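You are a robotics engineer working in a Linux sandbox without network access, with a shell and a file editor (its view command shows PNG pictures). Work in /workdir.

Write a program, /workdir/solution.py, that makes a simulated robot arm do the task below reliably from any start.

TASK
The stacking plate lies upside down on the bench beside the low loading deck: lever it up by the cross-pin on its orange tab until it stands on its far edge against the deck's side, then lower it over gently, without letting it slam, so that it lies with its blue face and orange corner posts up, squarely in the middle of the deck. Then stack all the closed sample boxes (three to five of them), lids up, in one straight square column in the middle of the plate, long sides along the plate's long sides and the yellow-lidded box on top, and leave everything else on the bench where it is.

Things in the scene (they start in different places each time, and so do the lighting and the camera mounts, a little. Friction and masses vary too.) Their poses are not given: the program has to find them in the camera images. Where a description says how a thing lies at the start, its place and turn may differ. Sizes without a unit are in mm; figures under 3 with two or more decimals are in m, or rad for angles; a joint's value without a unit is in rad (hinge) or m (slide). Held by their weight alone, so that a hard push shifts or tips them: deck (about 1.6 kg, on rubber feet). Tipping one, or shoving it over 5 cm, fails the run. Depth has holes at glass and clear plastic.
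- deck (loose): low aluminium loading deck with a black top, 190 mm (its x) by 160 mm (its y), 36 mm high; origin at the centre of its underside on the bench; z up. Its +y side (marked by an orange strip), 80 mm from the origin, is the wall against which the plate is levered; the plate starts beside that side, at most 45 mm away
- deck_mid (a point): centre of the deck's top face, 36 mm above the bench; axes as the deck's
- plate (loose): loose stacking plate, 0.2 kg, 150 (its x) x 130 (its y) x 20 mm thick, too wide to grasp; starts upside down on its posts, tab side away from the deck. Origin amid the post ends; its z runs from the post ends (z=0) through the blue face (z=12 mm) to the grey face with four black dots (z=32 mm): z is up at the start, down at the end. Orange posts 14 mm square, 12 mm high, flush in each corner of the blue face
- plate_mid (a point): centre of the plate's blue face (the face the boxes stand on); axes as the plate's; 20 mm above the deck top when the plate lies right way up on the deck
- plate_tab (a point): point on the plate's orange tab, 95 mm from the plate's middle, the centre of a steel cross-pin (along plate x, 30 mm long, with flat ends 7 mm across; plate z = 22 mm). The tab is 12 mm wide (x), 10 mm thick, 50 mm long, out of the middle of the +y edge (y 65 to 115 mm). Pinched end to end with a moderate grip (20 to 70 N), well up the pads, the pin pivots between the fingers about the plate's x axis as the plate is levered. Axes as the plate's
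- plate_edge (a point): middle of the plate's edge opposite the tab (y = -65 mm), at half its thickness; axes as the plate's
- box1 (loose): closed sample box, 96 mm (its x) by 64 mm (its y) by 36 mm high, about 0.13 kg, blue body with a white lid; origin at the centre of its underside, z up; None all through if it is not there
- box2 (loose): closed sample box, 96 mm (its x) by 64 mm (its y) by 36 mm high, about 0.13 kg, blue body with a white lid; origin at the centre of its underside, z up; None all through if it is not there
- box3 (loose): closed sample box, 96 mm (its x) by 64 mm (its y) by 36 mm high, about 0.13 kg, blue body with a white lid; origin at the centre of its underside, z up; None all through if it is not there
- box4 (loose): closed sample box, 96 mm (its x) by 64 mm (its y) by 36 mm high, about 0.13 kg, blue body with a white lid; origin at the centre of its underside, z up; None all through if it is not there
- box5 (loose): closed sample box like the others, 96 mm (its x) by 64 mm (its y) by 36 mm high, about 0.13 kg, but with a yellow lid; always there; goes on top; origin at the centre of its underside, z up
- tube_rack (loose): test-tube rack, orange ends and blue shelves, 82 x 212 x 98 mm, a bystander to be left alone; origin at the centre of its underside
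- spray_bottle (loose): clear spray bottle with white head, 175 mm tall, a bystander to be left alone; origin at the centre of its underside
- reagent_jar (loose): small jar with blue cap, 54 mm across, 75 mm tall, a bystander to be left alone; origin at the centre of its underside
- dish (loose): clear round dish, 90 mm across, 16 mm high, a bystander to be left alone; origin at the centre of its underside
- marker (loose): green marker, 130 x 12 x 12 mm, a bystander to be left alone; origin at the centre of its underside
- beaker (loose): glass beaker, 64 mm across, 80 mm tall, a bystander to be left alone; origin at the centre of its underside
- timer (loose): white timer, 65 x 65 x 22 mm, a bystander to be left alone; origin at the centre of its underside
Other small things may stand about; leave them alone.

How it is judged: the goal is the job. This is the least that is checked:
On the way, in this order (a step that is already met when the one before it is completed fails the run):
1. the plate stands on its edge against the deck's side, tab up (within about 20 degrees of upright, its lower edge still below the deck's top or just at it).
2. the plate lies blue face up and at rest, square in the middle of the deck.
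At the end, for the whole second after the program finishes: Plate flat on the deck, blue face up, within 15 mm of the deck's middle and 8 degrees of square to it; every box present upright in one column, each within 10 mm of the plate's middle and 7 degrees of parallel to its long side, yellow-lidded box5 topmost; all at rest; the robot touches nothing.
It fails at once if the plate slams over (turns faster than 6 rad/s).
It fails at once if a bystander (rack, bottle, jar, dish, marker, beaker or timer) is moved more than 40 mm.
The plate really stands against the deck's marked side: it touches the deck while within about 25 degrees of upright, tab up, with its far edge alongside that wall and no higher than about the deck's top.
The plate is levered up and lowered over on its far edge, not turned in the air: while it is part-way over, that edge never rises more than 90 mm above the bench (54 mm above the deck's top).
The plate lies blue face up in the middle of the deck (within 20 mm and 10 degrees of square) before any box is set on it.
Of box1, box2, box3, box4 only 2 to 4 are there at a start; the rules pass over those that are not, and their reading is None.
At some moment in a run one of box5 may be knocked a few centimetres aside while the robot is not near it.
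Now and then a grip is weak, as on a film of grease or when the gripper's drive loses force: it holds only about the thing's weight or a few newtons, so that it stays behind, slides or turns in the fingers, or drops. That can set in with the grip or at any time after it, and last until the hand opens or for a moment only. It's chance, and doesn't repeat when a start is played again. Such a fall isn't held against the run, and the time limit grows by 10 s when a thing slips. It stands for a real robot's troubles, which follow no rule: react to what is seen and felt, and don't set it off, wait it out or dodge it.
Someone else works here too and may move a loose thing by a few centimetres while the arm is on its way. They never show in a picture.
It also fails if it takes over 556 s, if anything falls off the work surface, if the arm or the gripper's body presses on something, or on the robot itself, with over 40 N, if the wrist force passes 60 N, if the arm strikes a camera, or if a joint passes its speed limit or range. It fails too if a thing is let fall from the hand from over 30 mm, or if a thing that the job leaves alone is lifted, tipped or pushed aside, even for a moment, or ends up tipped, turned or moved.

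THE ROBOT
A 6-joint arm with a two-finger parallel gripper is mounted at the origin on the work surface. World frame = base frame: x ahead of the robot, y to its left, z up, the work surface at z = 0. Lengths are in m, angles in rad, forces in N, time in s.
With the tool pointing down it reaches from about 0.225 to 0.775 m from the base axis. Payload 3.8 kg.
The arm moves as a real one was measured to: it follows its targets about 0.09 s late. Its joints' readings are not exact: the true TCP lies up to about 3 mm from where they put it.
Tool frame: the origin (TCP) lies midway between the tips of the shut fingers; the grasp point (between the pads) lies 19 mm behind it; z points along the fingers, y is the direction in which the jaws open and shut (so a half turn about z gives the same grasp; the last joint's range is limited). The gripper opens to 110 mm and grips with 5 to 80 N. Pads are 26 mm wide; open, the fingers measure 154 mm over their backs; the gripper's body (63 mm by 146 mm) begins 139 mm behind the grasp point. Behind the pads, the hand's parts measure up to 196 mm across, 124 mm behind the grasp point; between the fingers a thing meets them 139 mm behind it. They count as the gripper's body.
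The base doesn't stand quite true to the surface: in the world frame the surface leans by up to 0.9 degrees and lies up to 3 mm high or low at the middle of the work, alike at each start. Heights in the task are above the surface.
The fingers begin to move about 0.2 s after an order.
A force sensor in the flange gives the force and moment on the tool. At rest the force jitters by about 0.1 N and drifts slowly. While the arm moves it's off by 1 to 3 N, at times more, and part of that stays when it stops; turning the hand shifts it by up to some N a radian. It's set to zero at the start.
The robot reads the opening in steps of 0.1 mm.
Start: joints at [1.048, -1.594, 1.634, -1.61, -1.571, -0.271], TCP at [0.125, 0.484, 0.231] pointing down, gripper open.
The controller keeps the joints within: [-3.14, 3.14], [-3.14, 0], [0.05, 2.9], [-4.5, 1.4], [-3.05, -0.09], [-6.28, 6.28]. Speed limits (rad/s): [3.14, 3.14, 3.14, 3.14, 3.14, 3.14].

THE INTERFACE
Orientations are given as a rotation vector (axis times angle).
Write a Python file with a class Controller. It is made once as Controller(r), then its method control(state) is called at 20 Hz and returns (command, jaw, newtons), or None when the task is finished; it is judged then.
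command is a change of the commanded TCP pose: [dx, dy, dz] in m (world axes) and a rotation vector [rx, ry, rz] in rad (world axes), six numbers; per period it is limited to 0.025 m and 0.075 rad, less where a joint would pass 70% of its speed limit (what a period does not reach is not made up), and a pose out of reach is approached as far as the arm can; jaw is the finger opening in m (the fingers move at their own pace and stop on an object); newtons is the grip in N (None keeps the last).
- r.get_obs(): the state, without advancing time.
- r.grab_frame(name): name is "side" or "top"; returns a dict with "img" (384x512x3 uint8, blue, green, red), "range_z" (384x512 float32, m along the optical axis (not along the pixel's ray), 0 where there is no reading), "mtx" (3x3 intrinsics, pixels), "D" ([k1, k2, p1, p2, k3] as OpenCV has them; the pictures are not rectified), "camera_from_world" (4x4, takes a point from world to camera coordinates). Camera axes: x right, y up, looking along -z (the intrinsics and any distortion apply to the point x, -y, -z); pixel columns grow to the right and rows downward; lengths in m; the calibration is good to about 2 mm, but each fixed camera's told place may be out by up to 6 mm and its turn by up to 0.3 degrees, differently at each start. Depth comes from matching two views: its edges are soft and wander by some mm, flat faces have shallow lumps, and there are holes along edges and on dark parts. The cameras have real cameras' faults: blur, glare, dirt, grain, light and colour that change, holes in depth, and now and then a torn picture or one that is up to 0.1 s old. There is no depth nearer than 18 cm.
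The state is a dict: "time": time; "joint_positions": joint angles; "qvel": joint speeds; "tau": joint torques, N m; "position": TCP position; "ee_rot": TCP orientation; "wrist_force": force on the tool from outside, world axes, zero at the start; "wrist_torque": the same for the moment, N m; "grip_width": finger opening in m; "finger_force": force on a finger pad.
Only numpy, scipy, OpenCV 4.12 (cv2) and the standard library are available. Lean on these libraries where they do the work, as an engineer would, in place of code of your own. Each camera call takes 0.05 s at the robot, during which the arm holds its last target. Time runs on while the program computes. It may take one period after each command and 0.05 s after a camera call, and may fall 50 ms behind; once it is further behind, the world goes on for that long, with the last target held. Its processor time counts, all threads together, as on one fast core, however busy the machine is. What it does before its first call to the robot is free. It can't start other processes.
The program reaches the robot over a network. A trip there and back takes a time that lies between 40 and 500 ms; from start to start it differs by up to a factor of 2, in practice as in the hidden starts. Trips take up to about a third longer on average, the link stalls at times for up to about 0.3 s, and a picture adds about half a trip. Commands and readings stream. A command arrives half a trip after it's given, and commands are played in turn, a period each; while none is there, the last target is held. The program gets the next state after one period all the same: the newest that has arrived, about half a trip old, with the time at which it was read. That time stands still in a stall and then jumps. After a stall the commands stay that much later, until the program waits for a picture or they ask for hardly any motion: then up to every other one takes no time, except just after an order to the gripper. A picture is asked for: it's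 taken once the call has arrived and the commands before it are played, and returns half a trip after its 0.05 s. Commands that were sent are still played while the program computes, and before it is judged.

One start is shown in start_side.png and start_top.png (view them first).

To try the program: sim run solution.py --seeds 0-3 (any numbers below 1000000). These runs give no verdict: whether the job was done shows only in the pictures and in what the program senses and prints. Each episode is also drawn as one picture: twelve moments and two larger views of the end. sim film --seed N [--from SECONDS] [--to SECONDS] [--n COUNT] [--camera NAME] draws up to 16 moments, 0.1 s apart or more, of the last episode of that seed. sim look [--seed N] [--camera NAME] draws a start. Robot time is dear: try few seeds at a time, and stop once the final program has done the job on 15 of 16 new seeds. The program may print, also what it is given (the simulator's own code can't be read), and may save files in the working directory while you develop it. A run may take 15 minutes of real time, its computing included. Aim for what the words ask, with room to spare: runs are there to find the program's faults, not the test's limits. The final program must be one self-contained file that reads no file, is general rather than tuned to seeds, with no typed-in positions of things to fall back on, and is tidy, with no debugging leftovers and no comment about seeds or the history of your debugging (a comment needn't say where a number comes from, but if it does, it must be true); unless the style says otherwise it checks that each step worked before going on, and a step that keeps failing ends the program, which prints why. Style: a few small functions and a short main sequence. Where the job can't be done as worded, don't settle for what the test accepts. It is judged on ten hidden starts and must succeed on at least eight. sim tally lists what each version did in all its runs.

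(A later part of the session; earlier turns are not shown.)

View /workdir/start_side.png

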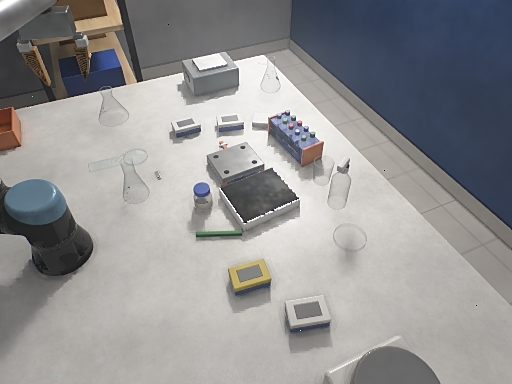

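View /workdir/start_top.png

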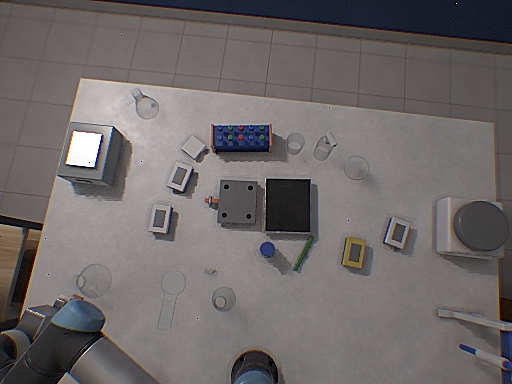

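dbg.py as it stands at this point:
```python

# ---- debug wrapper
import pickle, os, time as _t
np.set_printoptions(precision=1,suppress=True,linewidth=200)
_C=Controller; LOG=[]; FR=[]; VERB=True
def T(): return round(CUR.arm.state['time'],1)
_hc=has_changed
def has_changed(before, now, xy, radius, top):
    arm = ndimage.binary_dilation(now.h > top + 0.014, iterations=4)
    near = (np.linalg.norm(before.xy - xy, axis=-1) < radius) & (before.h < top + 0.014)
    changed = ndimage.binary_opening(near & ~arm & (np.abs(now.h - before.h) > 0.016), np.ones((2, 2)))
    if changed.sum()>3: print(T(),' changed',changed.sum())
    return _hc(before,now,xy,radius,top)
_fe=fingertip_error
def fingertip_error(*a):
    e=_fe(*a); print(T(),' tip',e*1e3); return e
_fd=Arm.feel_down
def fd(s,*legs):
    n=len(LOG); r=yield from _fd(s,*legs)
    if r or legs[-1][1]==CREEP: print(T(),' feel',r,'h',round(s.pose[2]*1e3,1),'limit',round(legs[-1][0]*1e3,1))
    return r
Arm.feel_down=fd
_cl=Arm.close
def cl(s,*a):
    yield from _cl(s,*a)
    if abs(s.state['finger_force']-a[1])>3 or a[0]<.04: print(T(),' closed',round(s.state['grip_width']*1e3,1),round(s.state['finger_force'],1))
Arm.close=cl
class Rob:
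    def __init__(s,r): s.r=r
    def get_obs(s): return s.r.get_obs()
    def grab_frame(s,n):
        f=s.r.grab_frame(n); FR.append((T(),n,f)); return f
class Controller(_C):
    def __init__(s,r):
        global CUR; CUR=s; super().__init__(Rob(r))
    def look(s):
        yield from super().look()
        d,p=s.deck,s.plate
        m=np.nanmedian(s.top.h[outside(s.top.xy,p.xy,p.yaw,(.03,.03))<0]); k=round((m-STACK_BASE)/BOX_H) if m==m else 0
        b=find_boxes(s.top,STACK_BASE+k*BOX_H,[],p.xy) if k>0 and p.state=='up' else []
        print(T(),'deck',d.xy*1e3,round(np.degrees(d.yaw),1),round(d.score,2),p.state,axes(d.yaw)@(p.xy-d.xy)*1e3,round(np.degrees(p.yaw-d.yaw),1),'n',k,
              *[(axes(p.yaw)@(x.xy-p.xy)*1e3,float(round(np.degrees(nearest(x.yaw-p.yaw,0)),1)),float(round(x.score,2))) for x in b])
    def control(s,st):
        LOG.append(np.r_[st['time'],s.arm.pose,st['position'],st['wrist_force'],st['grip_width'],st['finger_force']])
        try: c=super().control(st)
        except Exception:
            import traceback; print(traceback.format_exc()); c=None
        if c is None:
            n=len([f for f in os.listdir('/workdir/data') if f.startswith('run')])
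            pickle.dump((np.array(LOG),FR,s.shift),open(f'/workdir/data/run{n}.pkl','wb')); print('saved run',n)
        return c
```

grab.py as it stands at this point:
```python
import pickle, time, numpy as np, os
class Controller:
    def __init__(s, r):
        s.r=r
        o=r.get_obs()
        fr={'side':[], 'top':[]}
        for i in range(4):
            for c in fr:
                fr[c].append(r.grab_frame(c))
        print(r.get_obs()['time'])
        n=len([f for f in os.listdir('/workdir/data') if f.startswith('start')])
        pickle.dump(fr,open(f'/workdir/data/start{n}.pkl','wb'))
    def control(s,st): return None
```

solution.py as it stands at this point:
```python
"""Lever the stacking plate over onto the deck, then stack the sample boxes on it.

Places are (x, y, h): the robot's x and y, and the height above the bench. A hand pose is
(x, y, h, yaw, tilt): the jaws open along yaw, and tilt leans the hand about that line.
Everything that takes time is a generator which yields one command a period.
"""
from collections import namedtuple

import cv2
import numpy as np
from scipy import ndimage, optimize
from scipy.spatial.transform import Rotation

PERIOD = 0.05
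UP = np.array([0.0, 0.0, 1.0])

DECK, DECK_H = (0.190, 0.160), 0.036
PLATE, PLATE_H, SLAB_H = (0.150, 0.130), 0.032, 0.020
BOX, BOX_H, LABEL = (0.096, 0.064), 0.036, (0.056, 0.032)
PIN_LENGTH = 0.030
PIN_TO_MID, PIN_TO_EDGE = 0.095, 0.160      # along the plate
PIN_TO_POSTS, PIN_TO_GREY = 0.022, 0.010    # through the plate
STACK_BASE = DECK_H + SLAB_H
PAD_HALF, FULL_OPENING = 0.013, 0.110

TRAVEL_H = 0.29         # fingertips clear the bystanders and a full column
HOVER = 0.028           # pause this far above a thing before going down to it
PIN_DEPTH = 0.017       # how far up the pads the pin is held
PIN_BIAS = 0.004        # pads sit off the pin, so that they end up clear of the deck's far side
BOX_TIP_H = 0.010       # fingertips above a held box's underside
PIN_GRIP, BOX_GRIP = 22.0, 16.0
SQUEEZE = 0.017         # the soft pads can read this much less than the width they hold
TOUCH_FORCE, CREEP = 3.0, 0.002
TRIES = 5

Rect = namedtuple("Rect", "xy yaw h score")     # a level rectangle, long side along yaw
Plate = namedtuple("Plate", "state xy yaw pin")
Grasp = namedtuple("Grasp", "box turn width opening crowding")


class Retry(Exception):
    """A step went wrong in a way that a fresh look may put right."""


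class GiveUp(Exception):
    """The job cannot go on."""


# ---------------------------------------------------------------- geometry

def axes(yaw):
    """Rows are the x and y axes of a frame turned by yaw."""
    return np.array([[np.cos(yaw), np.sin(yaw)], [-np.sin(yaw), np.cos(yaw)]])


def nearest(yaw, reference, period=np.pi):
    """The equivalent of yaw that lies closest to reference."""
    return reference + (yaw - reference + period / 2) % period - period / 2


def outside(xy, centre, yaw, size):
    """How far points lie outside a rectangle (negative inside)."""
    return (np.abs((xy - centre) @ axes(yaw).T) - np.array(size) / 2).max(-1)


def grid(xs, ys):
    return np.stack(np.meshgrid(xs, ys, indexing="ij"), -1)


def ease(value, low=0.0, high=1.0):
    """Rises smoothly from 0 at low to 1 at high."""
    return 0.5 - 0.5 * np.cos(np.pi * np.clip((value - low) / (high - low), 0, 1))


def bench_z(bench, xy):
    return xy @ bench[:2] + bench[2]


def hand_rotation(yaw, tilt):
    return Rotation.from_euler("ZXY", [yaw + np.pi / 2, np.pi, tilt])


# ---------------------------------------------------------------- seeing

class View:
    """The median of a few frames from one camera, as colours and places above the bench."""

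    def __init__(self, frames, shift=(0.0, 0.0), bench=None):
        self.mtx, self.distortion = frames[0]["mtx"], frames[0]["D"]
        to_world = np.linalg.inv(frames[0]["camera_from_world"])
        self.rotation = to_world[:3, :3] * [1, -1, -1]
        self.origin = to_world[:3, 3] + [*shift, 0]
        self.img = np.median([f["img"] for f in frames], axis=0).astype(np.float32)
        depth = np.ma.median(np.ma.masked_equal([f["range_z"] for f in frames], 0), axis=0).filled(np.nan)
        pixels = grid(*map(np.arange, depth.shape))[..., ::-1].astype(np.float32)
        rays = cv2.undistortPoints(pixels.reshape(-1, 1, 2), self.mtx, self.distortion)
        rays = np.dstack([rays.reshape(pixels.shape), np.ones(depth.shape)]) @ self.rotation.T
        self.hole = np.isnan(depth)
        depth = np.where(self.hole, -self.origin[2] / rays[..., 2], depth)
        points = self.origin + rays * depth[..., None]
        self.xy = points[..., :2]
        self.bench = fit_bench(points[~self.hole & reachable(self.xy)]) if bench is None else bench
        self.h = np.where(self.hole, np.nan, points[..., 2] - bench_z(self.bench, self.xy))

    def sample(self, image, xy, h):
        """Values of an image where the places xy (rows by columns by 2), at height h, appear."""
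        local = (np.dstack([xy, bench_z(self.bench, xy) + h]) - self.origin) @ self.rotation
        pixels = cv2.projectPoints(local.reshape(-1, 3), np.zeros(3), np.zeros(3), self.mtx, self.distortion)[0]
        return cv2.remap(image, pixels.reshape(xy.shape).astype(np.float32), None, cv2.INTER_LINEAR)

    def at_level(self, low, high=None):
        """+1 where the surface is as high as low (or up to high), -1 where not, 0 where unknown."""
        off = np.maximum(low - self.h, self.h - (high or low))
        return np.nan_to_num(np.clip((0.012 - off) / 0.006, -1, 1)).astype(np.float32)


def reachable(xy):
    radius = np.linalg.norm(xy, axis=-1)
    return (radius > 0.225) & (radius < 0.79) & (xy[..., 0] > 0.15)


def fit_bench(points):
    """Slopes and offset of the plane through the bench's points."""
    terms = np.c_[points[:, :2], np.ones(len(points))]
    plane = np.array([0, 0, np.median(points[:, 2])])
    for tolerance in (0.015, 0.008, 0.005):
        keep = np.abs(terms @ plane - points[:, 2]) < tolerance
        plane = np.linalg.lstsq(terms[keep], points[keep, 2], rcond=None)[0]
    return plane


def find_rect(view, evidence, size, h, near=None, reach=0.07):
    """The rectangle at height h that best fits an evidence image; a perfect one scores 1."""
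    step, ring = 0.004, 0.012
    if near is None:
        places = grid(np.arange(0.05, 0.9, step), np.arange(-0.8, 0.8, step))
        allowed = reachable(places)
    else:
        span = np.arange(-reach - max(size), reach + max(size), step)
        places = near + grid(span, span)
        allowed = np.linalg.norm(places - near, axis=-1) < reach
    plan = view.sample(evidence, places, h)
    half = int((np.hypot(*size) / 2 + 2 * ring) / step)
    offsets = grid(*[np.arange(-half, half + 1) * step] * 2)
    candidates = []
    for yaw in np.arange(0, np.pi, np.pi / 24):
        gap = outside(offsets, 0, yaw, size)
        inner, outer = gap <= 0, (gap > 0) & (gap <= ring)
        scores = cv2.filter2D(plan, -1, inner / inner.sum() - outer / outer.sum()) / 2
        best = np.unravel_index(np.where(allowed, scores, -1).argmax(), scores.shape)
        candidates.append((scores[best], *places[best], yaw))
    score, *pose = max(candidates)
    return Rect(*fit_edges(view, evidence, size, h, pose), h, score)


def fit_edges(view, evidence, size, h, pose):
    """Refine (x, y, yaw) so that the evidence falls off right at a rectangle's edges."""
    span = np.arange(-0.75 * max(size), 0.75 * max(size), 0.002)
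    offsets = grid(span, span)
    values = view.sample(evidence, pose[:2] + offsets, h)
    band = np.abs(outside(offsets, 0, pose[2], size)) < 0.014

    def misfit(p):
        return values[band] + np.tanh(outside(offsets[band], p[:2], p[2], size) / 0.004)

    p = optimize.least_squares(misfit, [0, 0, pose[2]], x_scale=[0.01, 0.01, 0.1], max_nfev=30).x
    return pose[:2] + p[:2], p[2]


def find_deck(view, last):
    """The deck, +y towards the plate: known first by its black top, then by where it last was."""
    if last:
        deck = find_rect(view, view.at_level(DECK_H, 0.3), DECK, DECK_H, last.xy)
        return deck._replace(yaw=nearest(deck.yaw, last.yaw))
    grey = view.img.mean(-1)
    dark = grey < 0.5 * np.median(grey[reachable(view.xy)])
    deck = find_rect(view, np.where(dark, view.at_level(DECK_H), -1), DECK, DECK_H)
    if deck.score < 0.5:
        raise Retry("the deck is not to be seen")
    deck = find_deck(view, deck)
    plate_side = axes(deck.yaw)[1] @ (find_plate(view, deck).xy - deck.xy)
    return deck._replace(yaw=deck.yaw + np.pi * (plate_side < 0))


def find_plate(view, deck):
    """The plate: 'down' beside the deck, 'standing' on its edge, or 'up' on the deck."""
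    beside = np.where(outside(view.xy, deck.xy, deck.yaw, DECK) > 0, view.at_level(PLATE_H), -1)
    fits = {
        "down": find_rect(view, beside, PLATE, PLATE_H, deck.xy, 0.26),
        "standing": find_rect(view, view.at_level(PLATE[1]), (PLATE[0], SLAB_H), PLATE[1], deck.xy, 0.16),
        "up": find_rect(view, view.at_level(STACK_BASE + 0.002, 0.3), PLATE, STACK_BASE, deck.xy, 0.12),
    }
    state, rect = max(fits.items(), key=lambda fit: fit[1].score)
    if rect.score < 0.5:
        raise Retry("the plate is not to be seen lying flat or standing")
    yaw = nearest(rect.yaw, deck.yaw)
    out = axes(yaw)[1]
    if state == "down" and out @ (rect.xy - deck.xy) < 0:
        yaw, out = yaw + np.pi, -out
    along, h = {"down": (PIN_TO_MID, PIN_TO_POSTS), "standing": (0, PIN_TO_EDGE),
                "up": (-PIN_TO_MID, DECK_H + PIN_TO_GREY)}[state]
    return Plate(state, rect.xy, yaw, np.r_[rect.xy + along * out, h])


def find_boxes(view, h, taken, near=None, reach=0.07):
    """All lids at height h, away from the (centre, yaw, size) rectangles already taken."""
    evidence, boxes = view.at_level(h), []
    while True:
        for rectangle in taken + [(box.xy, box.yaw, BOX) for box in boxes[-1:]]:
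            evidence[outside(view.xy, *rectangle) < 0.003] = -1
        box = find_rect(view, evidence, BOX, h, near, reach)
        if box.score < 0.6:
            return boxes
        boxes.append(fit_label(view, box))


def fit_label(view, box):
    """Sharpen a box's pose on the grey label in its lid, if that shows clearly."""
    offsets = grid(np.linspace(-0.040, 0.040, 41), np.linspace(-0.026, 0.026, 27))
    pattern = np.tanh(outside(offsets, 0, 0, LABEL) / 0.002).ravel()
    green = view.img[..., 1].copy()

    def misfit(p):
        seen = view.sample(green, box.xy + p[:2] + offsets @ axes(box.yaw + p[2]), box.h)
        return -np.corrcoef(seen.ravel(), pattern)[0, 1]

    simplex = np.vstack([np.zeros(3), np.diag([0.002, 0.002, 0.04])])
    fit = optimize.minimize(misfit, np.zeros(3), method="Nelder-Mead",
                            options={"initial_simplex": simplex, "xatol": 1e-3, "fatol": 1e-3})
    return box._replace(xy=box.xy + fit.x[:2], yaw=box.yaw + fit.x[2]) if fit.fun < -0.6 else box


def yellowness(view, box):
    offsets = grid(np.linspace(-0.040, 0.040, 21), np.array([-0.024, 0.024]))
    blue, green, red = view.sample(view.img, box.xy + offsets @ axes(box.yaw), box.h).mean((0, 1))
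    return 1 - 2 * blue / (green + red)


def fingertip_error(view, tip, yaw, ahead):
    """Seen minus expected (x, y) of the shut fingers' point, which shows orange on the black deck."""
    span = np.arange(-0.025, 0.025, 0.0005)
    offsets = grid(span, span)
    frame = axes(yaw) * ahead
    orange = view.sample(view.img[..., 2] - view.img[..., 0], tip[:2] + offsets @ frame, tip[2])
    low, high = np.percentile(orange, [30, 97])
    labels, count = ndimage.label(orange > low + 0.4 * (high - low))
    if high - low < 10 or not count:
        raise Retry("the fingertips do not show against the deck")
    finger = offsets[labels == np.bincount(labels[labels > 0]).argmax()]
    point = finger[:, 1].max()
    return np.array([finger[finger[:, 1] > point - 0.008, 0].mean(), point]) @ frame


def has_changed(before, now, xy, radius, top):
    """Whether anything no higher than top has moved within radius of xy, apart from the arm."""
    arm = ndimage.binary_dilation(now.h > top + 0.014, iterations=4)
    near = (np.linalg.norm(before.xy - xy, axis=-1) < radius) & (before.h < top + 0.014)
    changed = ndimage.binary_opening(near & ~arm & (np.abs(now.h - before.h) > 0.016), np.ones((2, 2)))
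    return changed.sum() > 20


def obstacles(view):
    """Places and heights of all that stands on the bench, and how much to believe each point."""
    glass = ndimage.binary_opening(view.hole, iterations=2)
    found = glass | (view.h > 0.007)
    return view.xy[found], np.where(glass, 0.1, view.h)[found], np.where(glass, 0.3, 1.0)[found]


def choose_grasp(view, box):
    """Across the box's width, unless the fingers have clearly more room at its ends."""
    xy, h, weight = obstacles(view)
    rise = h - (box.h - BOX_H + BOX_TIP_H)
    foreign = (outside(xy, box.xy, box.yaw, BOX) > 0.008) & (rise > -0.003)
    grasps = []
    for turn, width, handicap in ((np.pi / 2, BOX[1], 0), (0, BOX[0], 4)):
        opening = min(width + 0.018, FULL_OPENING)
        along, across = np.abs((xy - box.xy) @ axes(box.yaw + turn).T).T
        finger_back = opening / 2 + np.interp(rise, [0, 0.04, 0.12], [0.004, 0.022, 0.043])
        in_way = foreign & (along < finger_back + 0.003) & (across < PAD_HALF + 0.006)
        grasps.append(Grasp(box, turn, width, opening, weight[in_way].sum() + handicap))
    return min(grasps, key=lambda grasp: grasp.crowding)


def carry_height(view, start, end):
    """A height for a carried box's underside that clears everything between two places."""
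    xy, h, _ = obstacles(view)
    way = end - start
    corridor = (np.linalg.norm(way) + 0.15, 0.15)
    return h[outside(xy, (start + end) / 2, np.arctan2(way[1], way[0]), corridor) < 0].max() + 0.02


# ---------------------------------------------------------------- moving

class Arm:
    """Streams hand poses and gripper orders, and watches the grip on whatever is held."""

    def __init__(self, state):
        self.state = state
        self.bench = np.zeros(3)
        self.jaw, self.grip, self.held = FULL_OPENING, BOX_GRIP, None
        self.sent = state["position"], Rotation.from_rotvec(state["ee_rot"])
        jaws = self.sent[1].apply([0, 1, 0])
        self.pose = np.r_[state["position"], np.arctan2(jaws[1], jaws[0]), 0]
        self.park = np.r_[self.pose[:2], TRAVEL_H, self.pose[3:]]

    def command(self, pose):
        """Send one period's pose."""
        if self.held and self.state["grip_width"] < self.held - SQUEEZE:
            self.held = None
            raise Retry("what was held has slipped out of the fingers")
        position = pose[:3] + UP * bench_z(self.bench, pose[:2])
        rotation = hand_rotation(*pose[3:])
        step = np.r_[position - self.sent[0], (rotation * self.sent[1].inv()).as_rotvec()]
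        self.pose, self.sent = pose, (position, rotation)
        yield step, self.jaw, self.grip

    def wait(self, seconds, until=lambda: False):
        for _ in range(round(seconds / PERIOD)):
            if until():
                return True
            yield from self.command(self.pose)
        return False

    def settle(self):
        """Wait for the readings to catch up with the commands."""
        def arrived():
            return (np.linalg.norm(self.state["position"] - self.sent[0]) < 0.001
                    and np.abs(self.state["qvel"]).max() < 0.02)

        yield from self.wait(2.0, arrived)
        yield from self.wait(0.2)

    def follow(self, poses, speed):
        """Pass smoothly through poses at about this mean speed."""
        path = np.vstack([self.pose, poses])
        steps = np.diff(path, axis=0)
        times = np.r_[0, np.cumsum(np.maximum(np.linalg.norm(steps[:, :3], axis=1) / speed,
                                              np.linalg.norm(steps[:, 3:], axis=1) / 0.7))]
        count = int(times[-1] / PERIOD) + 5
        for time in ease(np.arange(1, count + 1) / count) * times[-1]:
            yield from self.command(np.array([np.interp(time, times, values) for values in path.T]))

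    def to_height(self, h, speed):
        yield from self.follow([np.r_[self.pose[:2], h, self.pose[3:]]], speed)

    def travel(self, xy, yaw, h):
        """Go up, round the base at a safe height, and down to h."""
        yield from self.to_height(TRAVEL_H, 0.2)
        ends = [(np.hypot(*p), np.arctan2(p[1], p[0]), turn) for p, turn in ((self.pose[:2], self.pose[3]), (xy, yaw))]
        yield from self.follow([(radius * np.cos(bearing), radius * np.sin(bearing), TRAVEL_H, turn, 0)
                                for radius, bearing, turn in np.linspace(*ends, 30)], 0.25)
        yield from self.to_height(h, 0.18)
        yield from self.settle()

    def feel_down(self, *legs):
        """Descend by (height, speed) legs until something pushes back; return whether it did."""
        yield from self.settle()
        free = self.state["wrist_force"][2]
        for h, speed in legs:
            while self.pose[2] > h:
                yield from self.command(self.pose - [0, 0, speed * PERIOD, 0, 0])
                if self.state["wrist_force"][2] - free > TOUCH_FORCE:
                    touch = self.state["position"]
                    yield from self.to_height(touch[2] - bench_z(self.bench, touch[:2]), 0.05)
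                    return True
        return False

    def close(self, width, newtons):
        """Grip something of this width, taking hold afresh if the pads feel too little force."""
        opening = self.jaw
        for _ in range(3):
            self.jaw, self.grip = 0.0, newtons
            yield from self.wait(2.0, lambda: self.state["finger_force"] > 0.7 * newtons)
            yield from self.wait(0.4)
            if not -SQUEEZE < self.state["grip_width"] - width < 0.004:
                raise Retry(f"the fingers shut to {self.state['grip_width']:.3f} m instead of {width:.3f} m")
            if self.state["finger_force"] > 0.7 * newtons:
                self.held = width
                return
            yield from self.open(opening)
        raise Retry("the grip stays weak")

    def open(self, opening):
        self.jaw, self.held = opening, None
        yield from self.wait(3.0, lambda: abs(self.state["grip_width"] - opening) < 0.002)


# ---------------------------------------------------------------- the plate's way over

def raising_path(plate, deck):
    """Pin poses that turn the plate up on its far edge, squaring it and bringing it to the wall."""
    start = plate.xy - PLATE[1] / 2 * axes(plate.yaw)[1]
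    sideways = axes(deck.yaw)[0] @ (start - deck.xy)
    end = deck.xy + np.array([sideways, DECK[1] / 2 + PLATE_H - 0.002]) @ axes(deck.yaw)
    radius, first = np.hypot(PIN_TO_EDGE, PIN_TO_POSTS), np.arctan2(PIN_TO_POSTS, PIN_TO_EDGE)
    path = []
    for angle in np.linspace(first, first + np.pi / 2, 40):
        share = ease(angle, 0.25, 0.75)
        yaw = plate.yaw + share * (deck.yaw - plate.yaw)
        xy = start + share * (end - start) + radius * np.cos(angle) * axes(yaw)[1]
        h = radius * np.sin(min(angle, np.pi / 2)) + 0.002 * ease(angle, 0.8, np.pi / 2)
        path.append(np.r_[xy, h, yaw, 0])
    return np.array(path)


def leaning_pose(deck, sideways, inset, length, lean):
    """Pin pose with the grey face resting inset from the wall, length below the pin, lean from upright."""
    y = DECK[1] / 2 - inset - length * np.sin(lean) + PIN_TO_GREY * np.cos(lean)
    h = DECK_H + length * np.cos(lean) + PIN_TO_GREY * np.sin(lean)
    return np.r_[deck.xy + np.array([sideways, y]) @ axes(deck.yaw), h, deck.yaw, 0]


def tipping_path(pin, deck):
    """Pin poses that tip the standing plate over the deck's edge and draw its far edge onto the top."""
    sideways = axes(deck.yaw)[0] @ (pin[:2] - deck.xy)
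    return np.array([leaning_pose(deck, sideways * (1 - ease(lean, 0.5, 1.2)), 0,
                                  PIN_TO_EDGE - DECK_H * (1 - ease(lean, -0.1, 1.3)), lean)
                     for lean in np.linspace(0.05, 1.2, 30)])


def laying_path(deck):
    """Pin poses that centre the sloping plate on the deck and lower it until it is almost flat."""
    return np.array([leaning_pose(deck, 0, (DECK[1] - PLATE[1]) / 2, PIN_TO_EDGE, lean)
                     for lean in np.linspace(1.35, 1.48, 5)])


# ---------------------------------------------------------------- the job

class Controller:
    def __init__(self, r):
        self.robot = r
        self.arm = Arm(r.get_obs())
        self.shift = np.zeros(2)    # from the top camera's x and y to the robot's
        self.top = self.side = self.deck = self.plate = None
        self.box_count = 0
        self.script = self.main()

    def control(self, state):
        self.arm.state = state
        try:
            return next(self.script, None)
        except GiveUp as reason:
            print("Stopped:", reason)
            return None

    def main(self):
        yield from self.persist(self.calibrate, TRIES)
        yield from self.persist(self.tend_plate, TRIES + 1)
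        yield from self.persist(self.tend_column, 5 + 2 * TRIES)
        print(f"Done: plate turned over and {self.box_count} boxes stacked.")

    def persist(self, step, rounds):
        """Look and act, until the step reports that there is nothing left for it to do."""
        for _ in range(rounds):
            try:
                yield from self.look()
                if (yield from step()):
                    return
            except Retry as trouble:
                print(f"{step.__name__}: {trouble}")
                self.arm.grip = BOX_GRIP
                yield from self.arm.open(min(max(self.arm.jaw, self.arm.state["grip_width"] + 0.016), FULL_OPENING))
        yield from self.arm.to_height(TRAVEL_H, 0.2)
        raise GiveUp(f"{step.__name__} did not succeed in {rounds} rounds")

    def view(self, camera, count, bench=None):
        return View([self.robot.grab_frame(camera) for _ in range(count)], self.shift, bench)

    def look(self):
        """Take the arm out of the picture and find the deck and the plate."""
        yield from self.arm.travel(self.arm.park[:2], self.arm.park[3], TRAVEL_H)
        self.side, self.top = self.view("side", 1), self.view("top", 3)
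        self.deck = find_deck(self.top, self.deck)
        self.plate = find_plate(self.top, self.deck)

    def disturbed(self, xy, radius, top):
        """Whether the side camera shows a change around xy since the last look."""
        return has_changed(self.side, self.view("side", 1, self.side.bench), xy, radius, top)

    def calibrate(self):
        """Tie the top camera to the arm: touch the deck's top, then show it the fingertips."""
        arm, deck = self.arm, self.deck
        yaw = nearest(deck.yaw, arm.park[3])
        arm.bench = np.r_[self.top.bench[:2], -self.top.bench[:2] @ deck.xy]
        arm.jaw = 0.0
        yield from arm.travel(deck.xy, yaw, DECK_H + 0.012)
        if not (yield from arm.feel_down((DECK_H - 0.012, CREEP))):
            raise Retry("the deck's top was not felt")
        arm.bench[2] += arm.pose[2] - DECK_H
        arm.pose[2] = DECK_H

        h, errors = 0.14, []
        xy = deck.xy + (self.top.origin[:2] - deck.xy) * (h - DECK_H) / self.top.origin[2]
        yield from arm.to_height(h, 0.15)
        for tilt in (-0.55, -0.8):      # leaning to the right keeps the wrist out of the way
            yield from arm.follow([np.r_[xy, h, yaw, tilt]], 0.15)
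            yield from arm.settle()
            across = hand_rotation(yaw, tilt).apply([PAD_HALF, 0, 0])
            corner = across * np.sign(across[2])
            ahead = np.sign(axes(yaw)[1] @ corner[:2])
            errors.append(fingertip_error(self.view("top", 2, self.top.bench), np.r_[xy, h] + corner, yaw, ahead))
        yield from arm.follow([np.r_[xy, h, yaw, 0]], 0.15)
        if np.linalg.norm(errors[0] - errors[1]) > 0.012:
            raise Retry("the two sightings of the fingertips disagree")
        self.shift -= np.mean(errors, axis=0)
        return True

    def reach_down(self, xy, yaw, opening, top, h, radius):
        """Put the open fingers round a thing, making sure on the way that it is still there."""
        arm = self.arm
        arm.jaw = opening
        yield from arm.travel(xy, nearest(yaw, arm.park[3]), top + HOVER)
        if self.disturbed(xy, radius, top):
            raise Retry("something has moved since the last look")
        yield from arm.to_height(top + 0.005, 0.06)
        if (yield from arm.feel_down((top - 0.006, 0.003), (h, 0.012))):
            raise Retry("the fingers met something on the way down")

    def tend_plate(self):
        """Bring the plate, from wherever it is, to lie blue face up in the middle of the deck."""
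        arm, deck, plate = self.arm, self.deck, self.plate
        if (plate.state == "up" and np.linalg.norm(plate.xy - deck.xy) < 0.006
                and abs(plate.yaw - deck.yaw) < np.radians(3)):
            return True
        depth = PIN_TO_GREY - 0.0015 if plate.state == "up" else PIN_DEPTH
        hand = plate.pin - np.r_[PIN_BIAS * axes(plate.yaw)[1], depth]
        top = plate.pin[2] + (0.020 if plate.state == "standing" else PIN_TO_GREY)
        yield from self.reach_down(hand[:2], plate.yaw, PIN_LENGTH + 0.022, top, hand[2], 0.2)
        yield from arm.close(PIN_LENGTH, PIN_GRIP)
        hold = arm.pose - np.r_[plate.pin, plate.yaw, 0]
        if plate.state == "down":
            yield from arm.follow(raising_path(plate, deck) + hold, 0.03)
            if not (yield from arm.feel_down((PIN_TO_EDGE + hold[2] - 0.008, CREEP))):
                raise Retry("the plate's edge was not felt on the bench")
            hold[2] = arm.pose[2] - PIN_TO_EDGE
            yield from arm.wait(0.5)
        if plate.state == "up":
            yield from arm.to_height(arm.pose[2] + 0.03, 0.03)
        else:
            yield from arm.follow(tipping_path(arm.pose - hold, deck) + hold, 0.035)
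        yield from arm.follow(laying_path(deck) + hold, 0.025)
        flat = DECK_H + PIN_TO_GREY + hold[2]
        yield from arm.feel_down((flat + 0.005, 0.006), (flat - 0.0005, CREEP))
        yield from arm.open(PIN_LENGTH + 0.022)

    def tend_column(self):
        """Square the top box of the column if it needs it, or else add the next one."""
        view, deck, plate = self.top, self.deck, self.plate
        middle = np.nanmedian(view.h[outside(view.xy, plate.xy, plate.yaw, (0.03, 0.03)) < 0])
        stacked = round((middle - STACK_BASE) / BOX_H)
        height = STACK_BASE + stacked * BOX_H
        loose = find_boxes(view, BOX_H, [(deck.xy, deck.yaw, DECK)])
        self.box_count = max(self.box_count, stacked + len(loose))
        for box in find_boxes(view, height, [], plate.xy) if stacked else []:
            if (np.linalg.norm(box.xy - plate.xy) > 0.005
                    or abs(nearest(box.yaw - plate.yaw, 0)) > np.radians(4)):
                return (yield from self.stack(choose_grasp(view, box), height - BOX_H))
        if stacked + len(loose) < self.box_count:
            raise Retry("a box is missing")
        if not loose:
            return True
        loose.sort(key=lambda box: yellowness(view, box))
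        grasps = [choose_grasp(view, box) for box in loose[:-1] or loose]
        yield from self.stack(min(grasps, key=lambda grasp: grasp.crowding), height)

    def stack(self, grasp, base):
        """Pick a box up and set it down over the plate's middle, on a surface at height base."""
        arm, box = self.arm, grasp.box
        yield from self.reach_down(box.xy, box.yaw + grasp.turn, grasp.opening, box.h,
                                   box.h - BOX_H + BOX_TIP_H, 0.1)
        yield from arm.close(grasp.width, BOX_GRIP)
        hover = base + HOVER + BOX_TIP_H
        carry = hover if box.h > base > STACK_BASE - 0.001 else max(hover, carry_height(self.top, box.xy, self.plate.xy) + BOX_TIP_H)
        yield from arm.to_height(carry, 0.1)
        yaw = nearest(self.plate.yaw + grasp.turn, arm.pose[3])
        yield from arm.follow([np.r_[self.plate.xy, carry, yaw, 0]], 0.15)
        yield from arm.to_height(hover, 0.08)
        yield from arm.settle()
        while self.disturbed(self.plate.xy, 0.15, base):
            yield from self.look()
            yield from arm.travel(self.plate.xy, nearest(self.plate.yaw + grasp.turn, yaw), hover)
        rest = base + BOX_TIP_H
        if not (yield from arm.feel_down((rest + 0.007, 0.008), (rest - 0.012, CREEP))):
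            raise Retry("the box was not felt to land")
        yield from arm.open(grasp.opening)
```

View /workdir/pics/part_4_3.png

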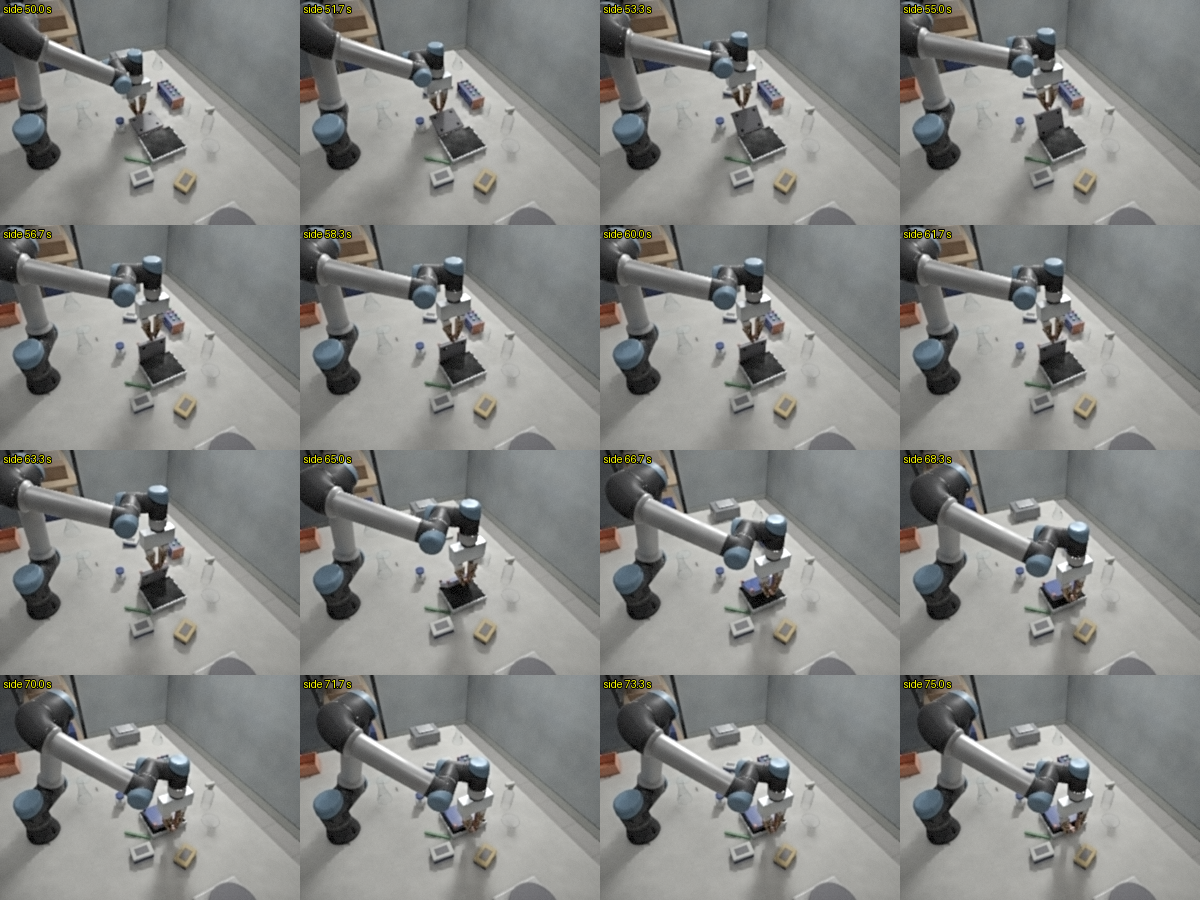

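```bash
cd /workdir; python3 - <<'E'
s=open('solution.py').read()
a=s.index('        hover = base + HOVER'); 
s=s[:a]+'''        rest = base + BOX_TIP_H
        carry = rest + HOVER
        if box.h < base:
            carry = max(carry, carry_height(self.top, box.xy, self.plate.xy) + BOX_TIP_H)
        yield from arm.to_height(carry, 0.1)
        yaw = nearest(self.plate.yaw + grasp.turn, arm.pose[3])
        yield from arm.follow([np.r_[self.plate.xy, carry, yaw, 0]], 0.15)
        yield from arm.to_height(rest + HOVER, 0.08)
        yield from arm.settle()
        if self.disturbed(self.plate.xy, 0.15, base):
            yield from self.look()
            yield from arm.travel(self.plate.xy, nearest(self.plate.yaw + grasp.turn, yaw), rest + HOVER)
        if not (yield from arm.feel_down((base + BOX_H - 0.002, 0.003), (rest + 0.006, 0.008), (rest - 0.008, CREEP))):
            raise Retry("the box was not felt to land")
        yield from arm.open(grasp.opening)
'''
s=s.replace("if box.h < base:","if box.h < base + BOX_H / 2:")
s=s.replace("(flat - 0.0005, CREEP)","(flat - 0.004, CREEP)").replace("corridor) < 0].max() + 0.02","corridor) < 0].max() + 0.025")
open('solution.py','w').write(s)
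E
sed -i 's/float(round(x.score,2))/round(float(x.score),2)/' dbg.py
cat solution.py dbg.py > dev.py; time sim run dev.py --seeds 4-7
```

```text
seed 4: ran (252.63 s, 5.8 s of it while the program computed)
  peaks (forces smoothed over 0.04 s; joint_speed as a share of its limit): {'wrist_N': 14.68, 'joint_speed': 0.3}
  printed:
    1.2 deck [567.8 -76.3] 8.6 0.91 down [  2.6 170.9] 3.4 n -1
    19.7  feel True h 34.0 limit 24.0
    22.6  tip [-2.7 -4.5]
    25.7  tip [-2.6 -2.4]
    33.8 deck [570.7 -72.9] 8.9 0.92 down [  2.6 170.7] 2.7 n -1
    51.7  closed 25.6 22.0
    63.7  feel True h 143.0 limit 134.9
    77.4  feel True h 29.4 limit 25.0
    84.6 deck [571.  -73.2] 9.0 0.89 up [0.5 0.5] -0.5 n 0
    89.2 deck [570.7 -73.1] 9.0 0.9 up [0.6 0.7] -0.1 n 0
    121.9  feel True h 65.3 limit 58.0
    128.5 deck [570.5 -73.2] 8.9 0.89 up [0.4 0.8] -0.3 n 1 (array([-2.2,  1.6]), -0.4, 0.87)
    161.7  feel True h 101.9 limit 94.0
    168.0 deck [570.8 -73.4] 8.9 0.89 up [0.6 0.3] -0.1 n 2 (array([1.7, 2.3]), -0.7, 0.85)
    201.9  feel True h 137.5 limit 130.0
    208.1 deck [570.9 -73.6] 9.0 0.89 up [1.6 0.3] 0.4 n 3 (array([1. , 1.9]), -1.8, 0.84)
    232.3  changed 4
    241.1  feel True h 173.6 limit 166.0
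    247.2 deck [570.9 -73.2] 9.2 0.89 up [2.6 0.1] 0.3 n 4 (array([ 0.3, -4. ]), -0.1, 0.86)
    Done: plate turned over and 4 boxes stacked.
    saved run 5
seed 5: ran (219.21 s, 4.71 s of it while the program computed)
  peaks (forces smoothed over 0.04 s; joint_speed as a share of its limit): {'wrist_N': 14.32, 'joint_speed': 0.24}; upsets: ['box5 knocked at 22.8 s']
  printed:
    1.4 deck [ 555.2 -141. ] 354.7 0.9 down [-12. 163.] -5.4 n -1
    20.3  feel True h 33.8 limit 24.0
    23.1  tip [ 0.4 -2. ]
    26.3  tip [-0.1 -2. ]
    34.7 deck [ 555.1 -139.1] 354.8 0.9 down [-12.2 163.3] -5.5 n -1
    52.9  closed 25.6 22.0
    64.9  feel True h 143.1 limit 134.9
    78.4  feel True h 29.7 limit 25.1
    86.0 deck [ 554.5 -139.7] 354.6 0.88 up [-2.2  0.5] 0.2 n 0
    90.8 deck [ 554.8 -139.8] 354.8 0.88 up [-2.5  0.8] -0.1 n 0
    124.5  feel True h 65.9 limit 58.0
    131.3 deck [ 554.7 -140.2] 354.5 0.89 up [-2.5  0.7] 0.6 n 1 (array([-2.3,  1.2]), 0.1, 0.88)
    166.3  feel True h 101.3 limit 94.0
    173.0 deck [ 554.9 -139.7] 354.7 0.88 up [-2.5  0.5] -0.0 n 2 (array([0.4, 0.4]), 0.5, 0.87)
    207.1  feel True h 137.7 limit 130.0
    213.4 deck [ 554.9 -139.3] 354.7 0.87 up [-2.   0.3] 0.4 n 3 (array([-4.2,  0.2]), 0.6, 0.88)
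    Done: plate turned over and 3 boxes stacked.
    saved run 4
seed 6: stopped at 265.35 s: the program stopped with an error, or used up its computing time (265.35 s, 5.57 s of it while the program computed)
  peaks (forces smoothed over 0.04 s; joint_speed as a share of its limit): {'wrist_N': 14.3, 'joint_speed': 0.25}; upsets: ['box5 knocked at 8.6 s']
  printed:
    Traceback (most recent call last):
      File "/workdir/dev.py", line 636, in control
        pickle.dump((np.array(LOG),FR,s.shift),open(f'/workdir/data/run{n}.pkl','wb')); print('saved run',n)
        ~~~~~~~~~~~^^^^^^^^^^^^^^^^^^^^^^^^^^^^^^^^^^^^^^^^^^^^^^^^^^^^^^^^^^^^^^^^^^^
    OSError: [Errno 27] File too large
    0.9 deck [549.5 -67.9] -3.5 0.88 down [ 12.1 170.2] -0.9 n -1
    19.4  feel True h 34.1 limit 24.0
    22.3  tip [-1.6 -2.9]
    25.7  tip [-1.1 -1.9]
    33.9 deck [551.1 -65.8] -3.3 0.87 down [ 13.  170.4] -1.6 n -1
    52.2  closed 25.6 22.0
    64.4  feel True h 142.2 limit 134.9
    78.5  feel True h 27.8 limit 24.2
    85.7 deck [551.2 -66. ] -3.1 0.86 up [2.8 0.1] -0.5 n 0
    90.5 deck [551.2 -66.3] -3.4 0.84 up [2.7 0.8] -1.5 n 0
    122.3  feel True h 68.1 limit 58.0
    128.8 deck [551.1 -66.2] -3.3 0.84 up [ 2.9 -0.2] -0.7 n 1 (array([ 2.2, -0.5]), 1.2, 0.85)
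    162.1  feel True h 106.3 limit 94.0
    168.4 deck [550.9 -66.4] -2.9 0.85 up [2.6 0.2] -1.5 n 2 (array([2.1, 2.3]), 1.3, 0.84)
    202.2  feel True h 135.5 limit 130.0
    208.4 deck [551.1 -66. ] -2.8 0.86 up [3.5 0.1] -1.3 n 3 (array([ 0.5, -1.5]), -0.0, 0.84)
    233.3  changed 104
    239.0 deck [551.4 -65.9] -3.2 0.86 up [ 2.9 -0. ] -1.0 n 3 (array([ 1. , -1.3]), -0.8, 0.84)
    255.7  feel True h 174.3 limit 166.0
    261.7 deck [551.3 -65.7] -3.1 0.86 up [ 4.5 -0.6] -0.6 n 4 (array([0.3, 2.1]), 0.3, 0.81)
    Done: plate turned over and 4 boxes stacked.
seed 7: stopped at 299.32 s: the program stopped with an error, or used up its computing time (299.32 s, 6.52 s of it while the program computed)
  peaks (forces smoothed over 0.04 s; joint_speed as a share of its limit): {'wrist_N': 11.49, 'joint_speed': 0.42}; upsets: ['box5 knocked at 13.7 s']
  printed:
    Traceback (most recent call last):
      File "/workdir/dev.py", line 636, in control
        pickle.dump((np.array(LOG),FR,s.shift),open(f'/workdir/data/run{n}.pkl','wb')); print('saved run',n)
        ~~~~~~~~~~~^^^^^^^^^^^^^^^^^^^^^^^^^^^^^^^^^^^^^^^^^^^^^^^^^^^^^^^^^^^^^^^^^^^
    OSError: [Errno 27] File too large
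    1.1 deck [655.2 -98.5] 353.9 0.92 down [ -6.1 173.3] 4.5 n -1
    20.1  feel True h 33.8 limit 24.0
    23.0  tip [ 1.6 -3.7]
    25.5  tip [-0.1 -2.5]
    34.0 deck [654.  -95.8] 354.2 0.9 down [ -4.1 173.8] 4.6 n -1
    43.4  changed 4
    52.8  closed 25.6 22.0
    64.8  feel True h 143.0 limit 134.9
    78.3  feel True h 29.4 limit 25.0
    85.8 deck [654.3 -96.5] 354.2 0.89 up [-1.8  1.3] 0.3 n 0
    90.5 deck [654.2 -96.2] 353.9 0.9 up [-2.   1.3] 0.8 n 0
    125.7  feel True h 65.1 limit 58.0
    132.7 deck [654.6 -96.4] 353.8 0.89 up [-2.3  1.1] 0.7 n 1 (array([-1. ,  0.9]), 0.2, 0.86)
    166.1  feel True h 100.9 limit 94.0
    172.9 deck [654.3 -96.9] 353.5 0.9 up [-1.3  1.3] 0.5 n 2 (array([-0.8,  1. ]), 0.4, 0.84)
    207.0  feel True h 136.2 limit 130.0
    213.8 deck [655.1 -96.1] 354.0 0.88 up [0.4 1. ] 1.1 n 3 (array([-3.7,  0.3]), -0.9, 0.84)
    239.5  changed 6
    248.3  feel True h 173.5 limit 166.0
    254.6 deck [656.4 -96.5] 354.0 0.79 up [-1.3  0.9] 1.4 n 4 (array([-1. ,  1.2]), -1.0, 0.8)
    289.4  feel True h 209.0 limit 202.0
    295.6 deck [656.2 -96.4] 354.4 0.78 up [-1.8  1. ] 0.5 n 5 (array([-2. ,  0.4]), -0.5, 0.75)
    Done: plate turned over and 5 boxes stacked.
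seed 4 drawn, picture: /workdir/pics/film_17_4.png
seed 5 drawn, picture: /workdir/pics/film_17_5.png
seed 6 drawn, picture: /workdir/pics/film_17_6.png
seed 7 drawn, picture: /workdir/pics/film_17_7.png
4 run

real	3m32.783s
user	0m0.021s
sys	0m0.008s
```

```bash
cd /workdir; python3 - <<'E'
s=open('solution.py').read()
a=s.index('    def at_level'); b=s.index('def reachable')
s=s[:a]+'''    def at_level(self, low, high=None):
        """+1 where the surface is at height low, -1 where it is not, NaN where that is unknown.

        Given high, heights up to it count too, and anything taller merely hides the view.
        """
        if high is None:
            off = np.abs(self.h - low)
        else:
            off = np.where(self.h > high, np.nan, low - self.h)
        return np.clip((0.012 - off) / 0.006, -1, 1).astype(np.float32)


'''+s[b:]
s=s.replace('''    plan = view.sample(evidence, places, h)
''','''    plan = view.sample(evidence, places, h)
    plan = np.dstack([np.nan_to_num(plan), np.isfinite(plan)]).astype(np.float32)

    def mean_over(mask):
        total, known = cv2.split(cv2.filter2D(plan, -1, mask / mask.sum()))
        return total / np.maximum(known, 0.4)

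''')
s=s.replace('''        inner, outer = gap <= 0, (gap > 0) & (gap <= ring)
        scores = cv2.filter2D(plan, -1, inner / inner.sum() - outer / outer.sum()) / 2
''','''        scores = (mean_over(gap <= 0) - mean_over((gap > 0) & (gap <= ring))) / 2
''')
s=s.replace('''    band = np.abs(outside(offsets, 0, pose[2], size)) < 0.014
''','''    band = (np.abs(outside(offsets, 0, pose[2], size)) < 0.014) & np.isfinite(values)
''')
s=s.replace("view.at_level(DECK_H, 0.3)","view.at_level(DECK_H, DECK_H + 0.010)").replace("view.at_level(STACK_BASE + 0.002, 0.3)","view.at_level(STACK_BASE + 0.002, STACK_BASE + 0.016)")
open('solution.py','w').write(s)
d=open('dbg.py').read()
d=d.replace("FR.append((T(),n,f))","FR.append((T(),n,dict(f,range_z=cv2.imencode('.png',(f['range_z']*1e4).clip(0,65535).astype(np.uint16))[1],img=cv2.imencode('.jpg',f['img'],[1,97])[1])))")
d=d.replace("""            n=len([f for f in os.listdir('/workdir/data') if f.startswith('run')])
            pickle.dump((np.array(LOG),FR,s.shift),open(f'/workdir/data/run{n}.pkl','wb')); print('saved run',n)
""","""            n=int.from_bytes(os.urandom(2),'big'); os.mkdir(f'/workdir/data/r{n}')
            pickle.dump((np.array(LOG),s.shift),open(f'/workdir/data/r{n}/log.pkl','wb'))
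            for i in range(0,len(FR),30): pickle.dump(FR[i:i+30],open(f'/workdir/data/r{n}/f{i:03}.pkl','wb'))
            print('saved run',n)
""")
d=d.replace("""        try: c=super""","""        a=s.arm
        weak=bool(a.held and (st['finger_force']<.75*a.grip or st['grip_width']<a.held-.006))
        if weak!=getattr(s,'weak',False): print(T(),' WEAK' if weak else ' weak over',round(st['finger_force'],1),round(st['grip_width']*1e3,1))
        s.weak=weak
        try: c=super""")
open('dbg.py','w').write(d)
E
cat >> lib.py <<'E'
import glob
def run(n):
    L,sh=pickle.load(open(f'data/r{n}/log.pkl','rb')); FR=sum([pickle.load(open(f,'rb')) for f in sorted(glob.glob(f'data/r{n}/f*.pkl'))],[])
    for t,c,f in FR: f['img']=cv2.imdecode(f['img'],1); f['range_z']=cv2.imdecode(f['range_z'],-1).astype(np.float32)/1e4
    return L,FR,sh
E
sed -i "s/^L,FR,sh=.*/L,sh=pickle.load(open(f'data\/r{sys.argv[1]}\/log.pkl','rb'))/" lg.py
cat > p3.py <<'E'
import pickle,sys,time,solution as S,numpy as np
np.set_printoptions(precision=1,suppress=True)
for n in (3,4,5):
    L,FR,sh=pickle.load(open(f'data/run{n}.pkl','rb')); d=None
    print('widths',sorted(set((L[L[:,13]>12,12]*1e3).round(0).tolist())))
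    for t in sorted({t for t,c,f in FR}):
        fs=[f for tt,c,f in FR if tt==t and c=='top']
        if len(fs)!=3: continue
        t0=time.process_time(); v=S.View(fs,sh); d=S.find_deck(v,d); p=S.find_plate(v,d)
        print(n,t,d.xy*1e3,round(np.degrees(d.yaw),1),round(d.score,2),p.state,S.axes(d.yaw)@(p.xy-d.xy)*1e3,round(np.degrees(p.yaw-d.yaw),1),round(time.process_time()-t0,2))
E
python3 p3.py; ls -la data
```

```text
widths [26.0, 63.0]
3 1.1 [ 546.9 -176.9] 1.9 0.89 down [-10.9 163.6] 3.4 1.55
3 32.2 [ 546.7 -177.3] 1.9 0.91 down [ -9.8 163.6] 3.2 0.65
3 81.1 [ 546.5 -177.4] 2.1 0.63 up [-0.3  1. ] 0.4 0.65
3 85.0 [ 547.  -176.9] 2.0 0.63 up [-1.4  1. ] 0.2 0.66
3 122.8 [ 546.9 -177.1] 2.0 0.63 up [-0.7  1.1] 0.3 0.62
3 159.0 [ 547.  -177.2] 2.1 0.63 up [-0.9  1.7] 0.4 0.64
3 196.6 [ 547.2 -177.1] 1.9 0.66 up [-1.5  1.2] -0.5 0.64
widths [26.0, 63.0, 95.0]
4 1.4 [ 555. -139.] 354.7 0.9 down [-11.9 163. ] -5.4 1.47
4 34.7 [ 555.1 -139.1] 354.8 0.91 down [-12.1 163.3] -5.5 0.65
4 86.0 [ 554.6 -139.5] 354.6 0.64 up [-2.2  0.3] 0.1 0.63
4 90.8 [ 554.8 -139.6] 354.8 0.66 up [-2.5  0.7] -0.1 0.69
4 131.3 [ 554.7 -140. ] 354.5 0.67 up [-2.5  0.7] 0.7 0.72
4 173.0 [ 554.9 -139.6] 354.7 0.64 up [-2.5  0.4] -0.1 0.71
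4 213.4 [ 554.9 -139.2] 354.7 0.65 up [-2.5  0.2] 0.3 0.69
widths [26.0, 63.0, 95.0]
5 1.2 [570.4 -72.9] 8.6 0.91 down [  2.5 170.9] 3.4 1.64
5 33.8 [570.7 -72.9] 8.9 0.92 down [  2.6 170.7] 2.6 0.66
5 84.6 [570.9 -73. ] 9.0 0.67 up [0.5 0.3] -0.5 0.67
5 89.2 [570.7 -72.9] 9.0 0.68 up [0.6 0.6] -0.2 0.6
5 128.5 [570.5 -73.1] 8.9 0.67 up [0.5 0.6] -0.3 0.62
5 168.0 [570.8 -73.3] 9.0 0.67 up [0.6 0.2] -0.1 0.67
5 208.1 [570.9 -73.4] 9.0 0.66 up [0.3 0.1] 0.3 0.67
5 247.2 [570.7 -73. ] 9.1 0.65 up [-0.6  0.4] -0.6 0.67
total 497632
drwxr-xr-x 2 agent agent     4096 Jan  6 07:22 .
drwxr-xr-x 4 agent agent     4096 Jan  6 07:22 ..
-rw-r--r-- 1 agent agent 16694968 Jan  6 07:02 exp1.pkl
-rw-r--r-- 1 agent agent 52624804 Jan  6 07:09 run0.pkl
-rw-r--r-- 1 agent agent 18138933 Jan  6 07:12 run1.pkl
-rw-r--r-- 1 agent agent 23672209 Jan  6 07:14 run2.pkl
-rw-r--r-- 1 agent agent 54074203 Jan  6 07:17 run3.pkl
-rw-r--r-- 1 agent agent 54092907 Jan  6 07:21 run4.pkl
-rw-r--r-- 1 agent agent 62418357 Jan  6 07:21 run5.pkl
-rw-r--r-- 1 agent agent 67108864 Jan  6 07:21 run6.pkl
-rw-r--r-- 1 agent agent 67108864 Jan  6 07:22 run7.pkl
-rw-r--r-- 1 agent agent 16520625 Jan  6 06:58 start0.pkl
-rw-r--r-- 1 agent agent 11013833 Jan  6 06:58 start1.pkl
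-rw-r--r-- 1 agent agent 11013833 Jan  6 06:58 start2.pkl
-rw-r--r-- 1 agent agent 11013833 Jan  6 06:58 start3.pkl
-rw-r--r-- 1 agent agent 11013833 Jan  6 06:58 start4.pkl
-rw-r--r-- 1 agent agent 11013833 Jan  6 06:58 start5.pkl
-rw-r--r-- 1 agent agent 11013833 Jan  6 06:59 start6.pkl
-rw-r--r-- 1 agent agent 11013833 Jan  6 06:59 start7.pkl
```

```bash
cd /workdir; rm data/run6.pkl data/run7.pkl data/run1.pkl data/run2.pkl; python3 - <<'E'
s=open('solution.py').read()
s=s.replace("np.maximum(known, 0.4)","np.maximum(known, 0.3)")
s=s.replace('''    foreign = (outside(xy, box.xy, box.yaw, BOX) > 0.008) & (rise > -0.003)
''','''    camera = view.origin
    at_lid = camera[:2] + (xy - camera[:2]) * ((camera[2] - box.h) / (camera[2] - h))[:, None]
    own = (outside(np.array([xy, at_lid]), box.xy, box.yaw, BOX) < 0.009).any(0)    # soft edges included
''')
s=s.replace("in_way = foreign & (along","in_way = ~own & (rise > -0.002) & (along")
open('solution.py','w').write(s)
E
cat > p4.py <<'E'
import pickle,solution as S,numpy as np
np.set_printoptions(precision=0,suppress=True)
for n in range(8):
    fr=pickle.load(open(f'data/start{n}.pkl','rb'))
    v=S.View(fr['top'][:3]); d=S.find_deck(v,None); p=S.find_plate(v,d)
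    for b in S.find_boxes(v,.036,[(d.xy,d.yaw,S.DECK),(p.xy,p.yaw,S.PLATE)]):
        g=S.choose_grasp(v,b); print(n,b.xy*1e3,round(b.score,2),g.width,round(g.crowding,1),'yellow',round(S.yellowness(v,b),2),'carry',round(S.carry_height(v,b.xy,d.xy),3))
E
python3 p4.py
```

```text
0 [444. 445.] 0.88 0.064 0.0 yellow 0.47 carry 0.07
0 [ 435. -354.] 0.86 0.064 0.0 yellow 0.09 carry 0.07
0 [617. 293.] 0.85 0.064 0.0 yellow 0.02 carry 0.07
1 [423. 471.] 0.88 0.064 0.0 yellow 0.06 carry 0.125
1 [ 336. -384.] 0.87 0.064 0.0 yellow 0.08 carry 0.125
1 [ 476. -171.] 0.83 0.064 0.0 yellow 0.49 carry 0.073
2 [391. 310.] 0.89 0.064 0.0 yellow 0.09 carry 0.07
2 [ 419. -335.] 0.88 0.064 0.0 yellow 0.15 carry 0.07
2 [582. 403.] 0.86 0.064 0.0 yellow 0.07 carry 0.07
2 [ 428. -445.] 0.85 0.064 0.0 yellow 0.54 carry 0.07
2 [ 596. -335.] 0.85 0.064 0.0 yellow 0.12 carry 0.07
3 [565. 289.] 0.87 0.064 0.0 yellow 0.06 carry 0.072
3 [ 590. -410.] 0.86 0.064 0.0 yellow 0.49 carry 0.072
3 [ 395. -336.] 0.84 0.064 0.0 yellow 0.1 carry 0.072
4 [452. 380.] 0.88 0.064 0.0 yellow 0.56 carry 0.07
4 [ 591. -286.] 0.86 0.064 0.0 yellow 0.13 carry 0.07
4 [ 433. -297.] 0.86 0.064 0.0 yellow 0.14 carry 0.07
4 [614. 344.] 0.84 0.064 0.0 yellow 0.11 carry 0.07
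5 [ 529. -420.] 0.89 0.064 0.0 yellow 0.01 carry 0.071
5 [546. 436.] 0.87 0.064 0.0 yellow 0.44 carry 0.125
5 [503. 301.] 0.87 0.064 0.0 yellow -0.05 carry 0.125
6 [ 573. -281.] 0.88 0.064 0.0 yellow 0.53 carry 0.072
6 [ 499. -440.] 0.87 0.064 0.0 yellow 0.12 carry 0.072
6 [461. 370.] 0.86 0.064 0.0 yellow 0.11 carry 0.072
6 [624. 345.] 0.85 0.064 0.0 yellow 0.1 carry 0.072
7 [ 438. -394.] 0.89 0.064 0.0 yellow 0.17 carry 0.075
7 [ 483. -246.] 0.88 0.064 0.0 yellow 0.55 carry 0.076
7 [377. 362.] 0.87 0.064 0.0 yellow 0.14 carry 0.076
7 [ 597. -322.] 0.87 0.064 0.0 yellow 0.14 carry 0.125
7 [546. 265.] 0.86 0.064 0.0 yellow 0.11 carry 0.076
```

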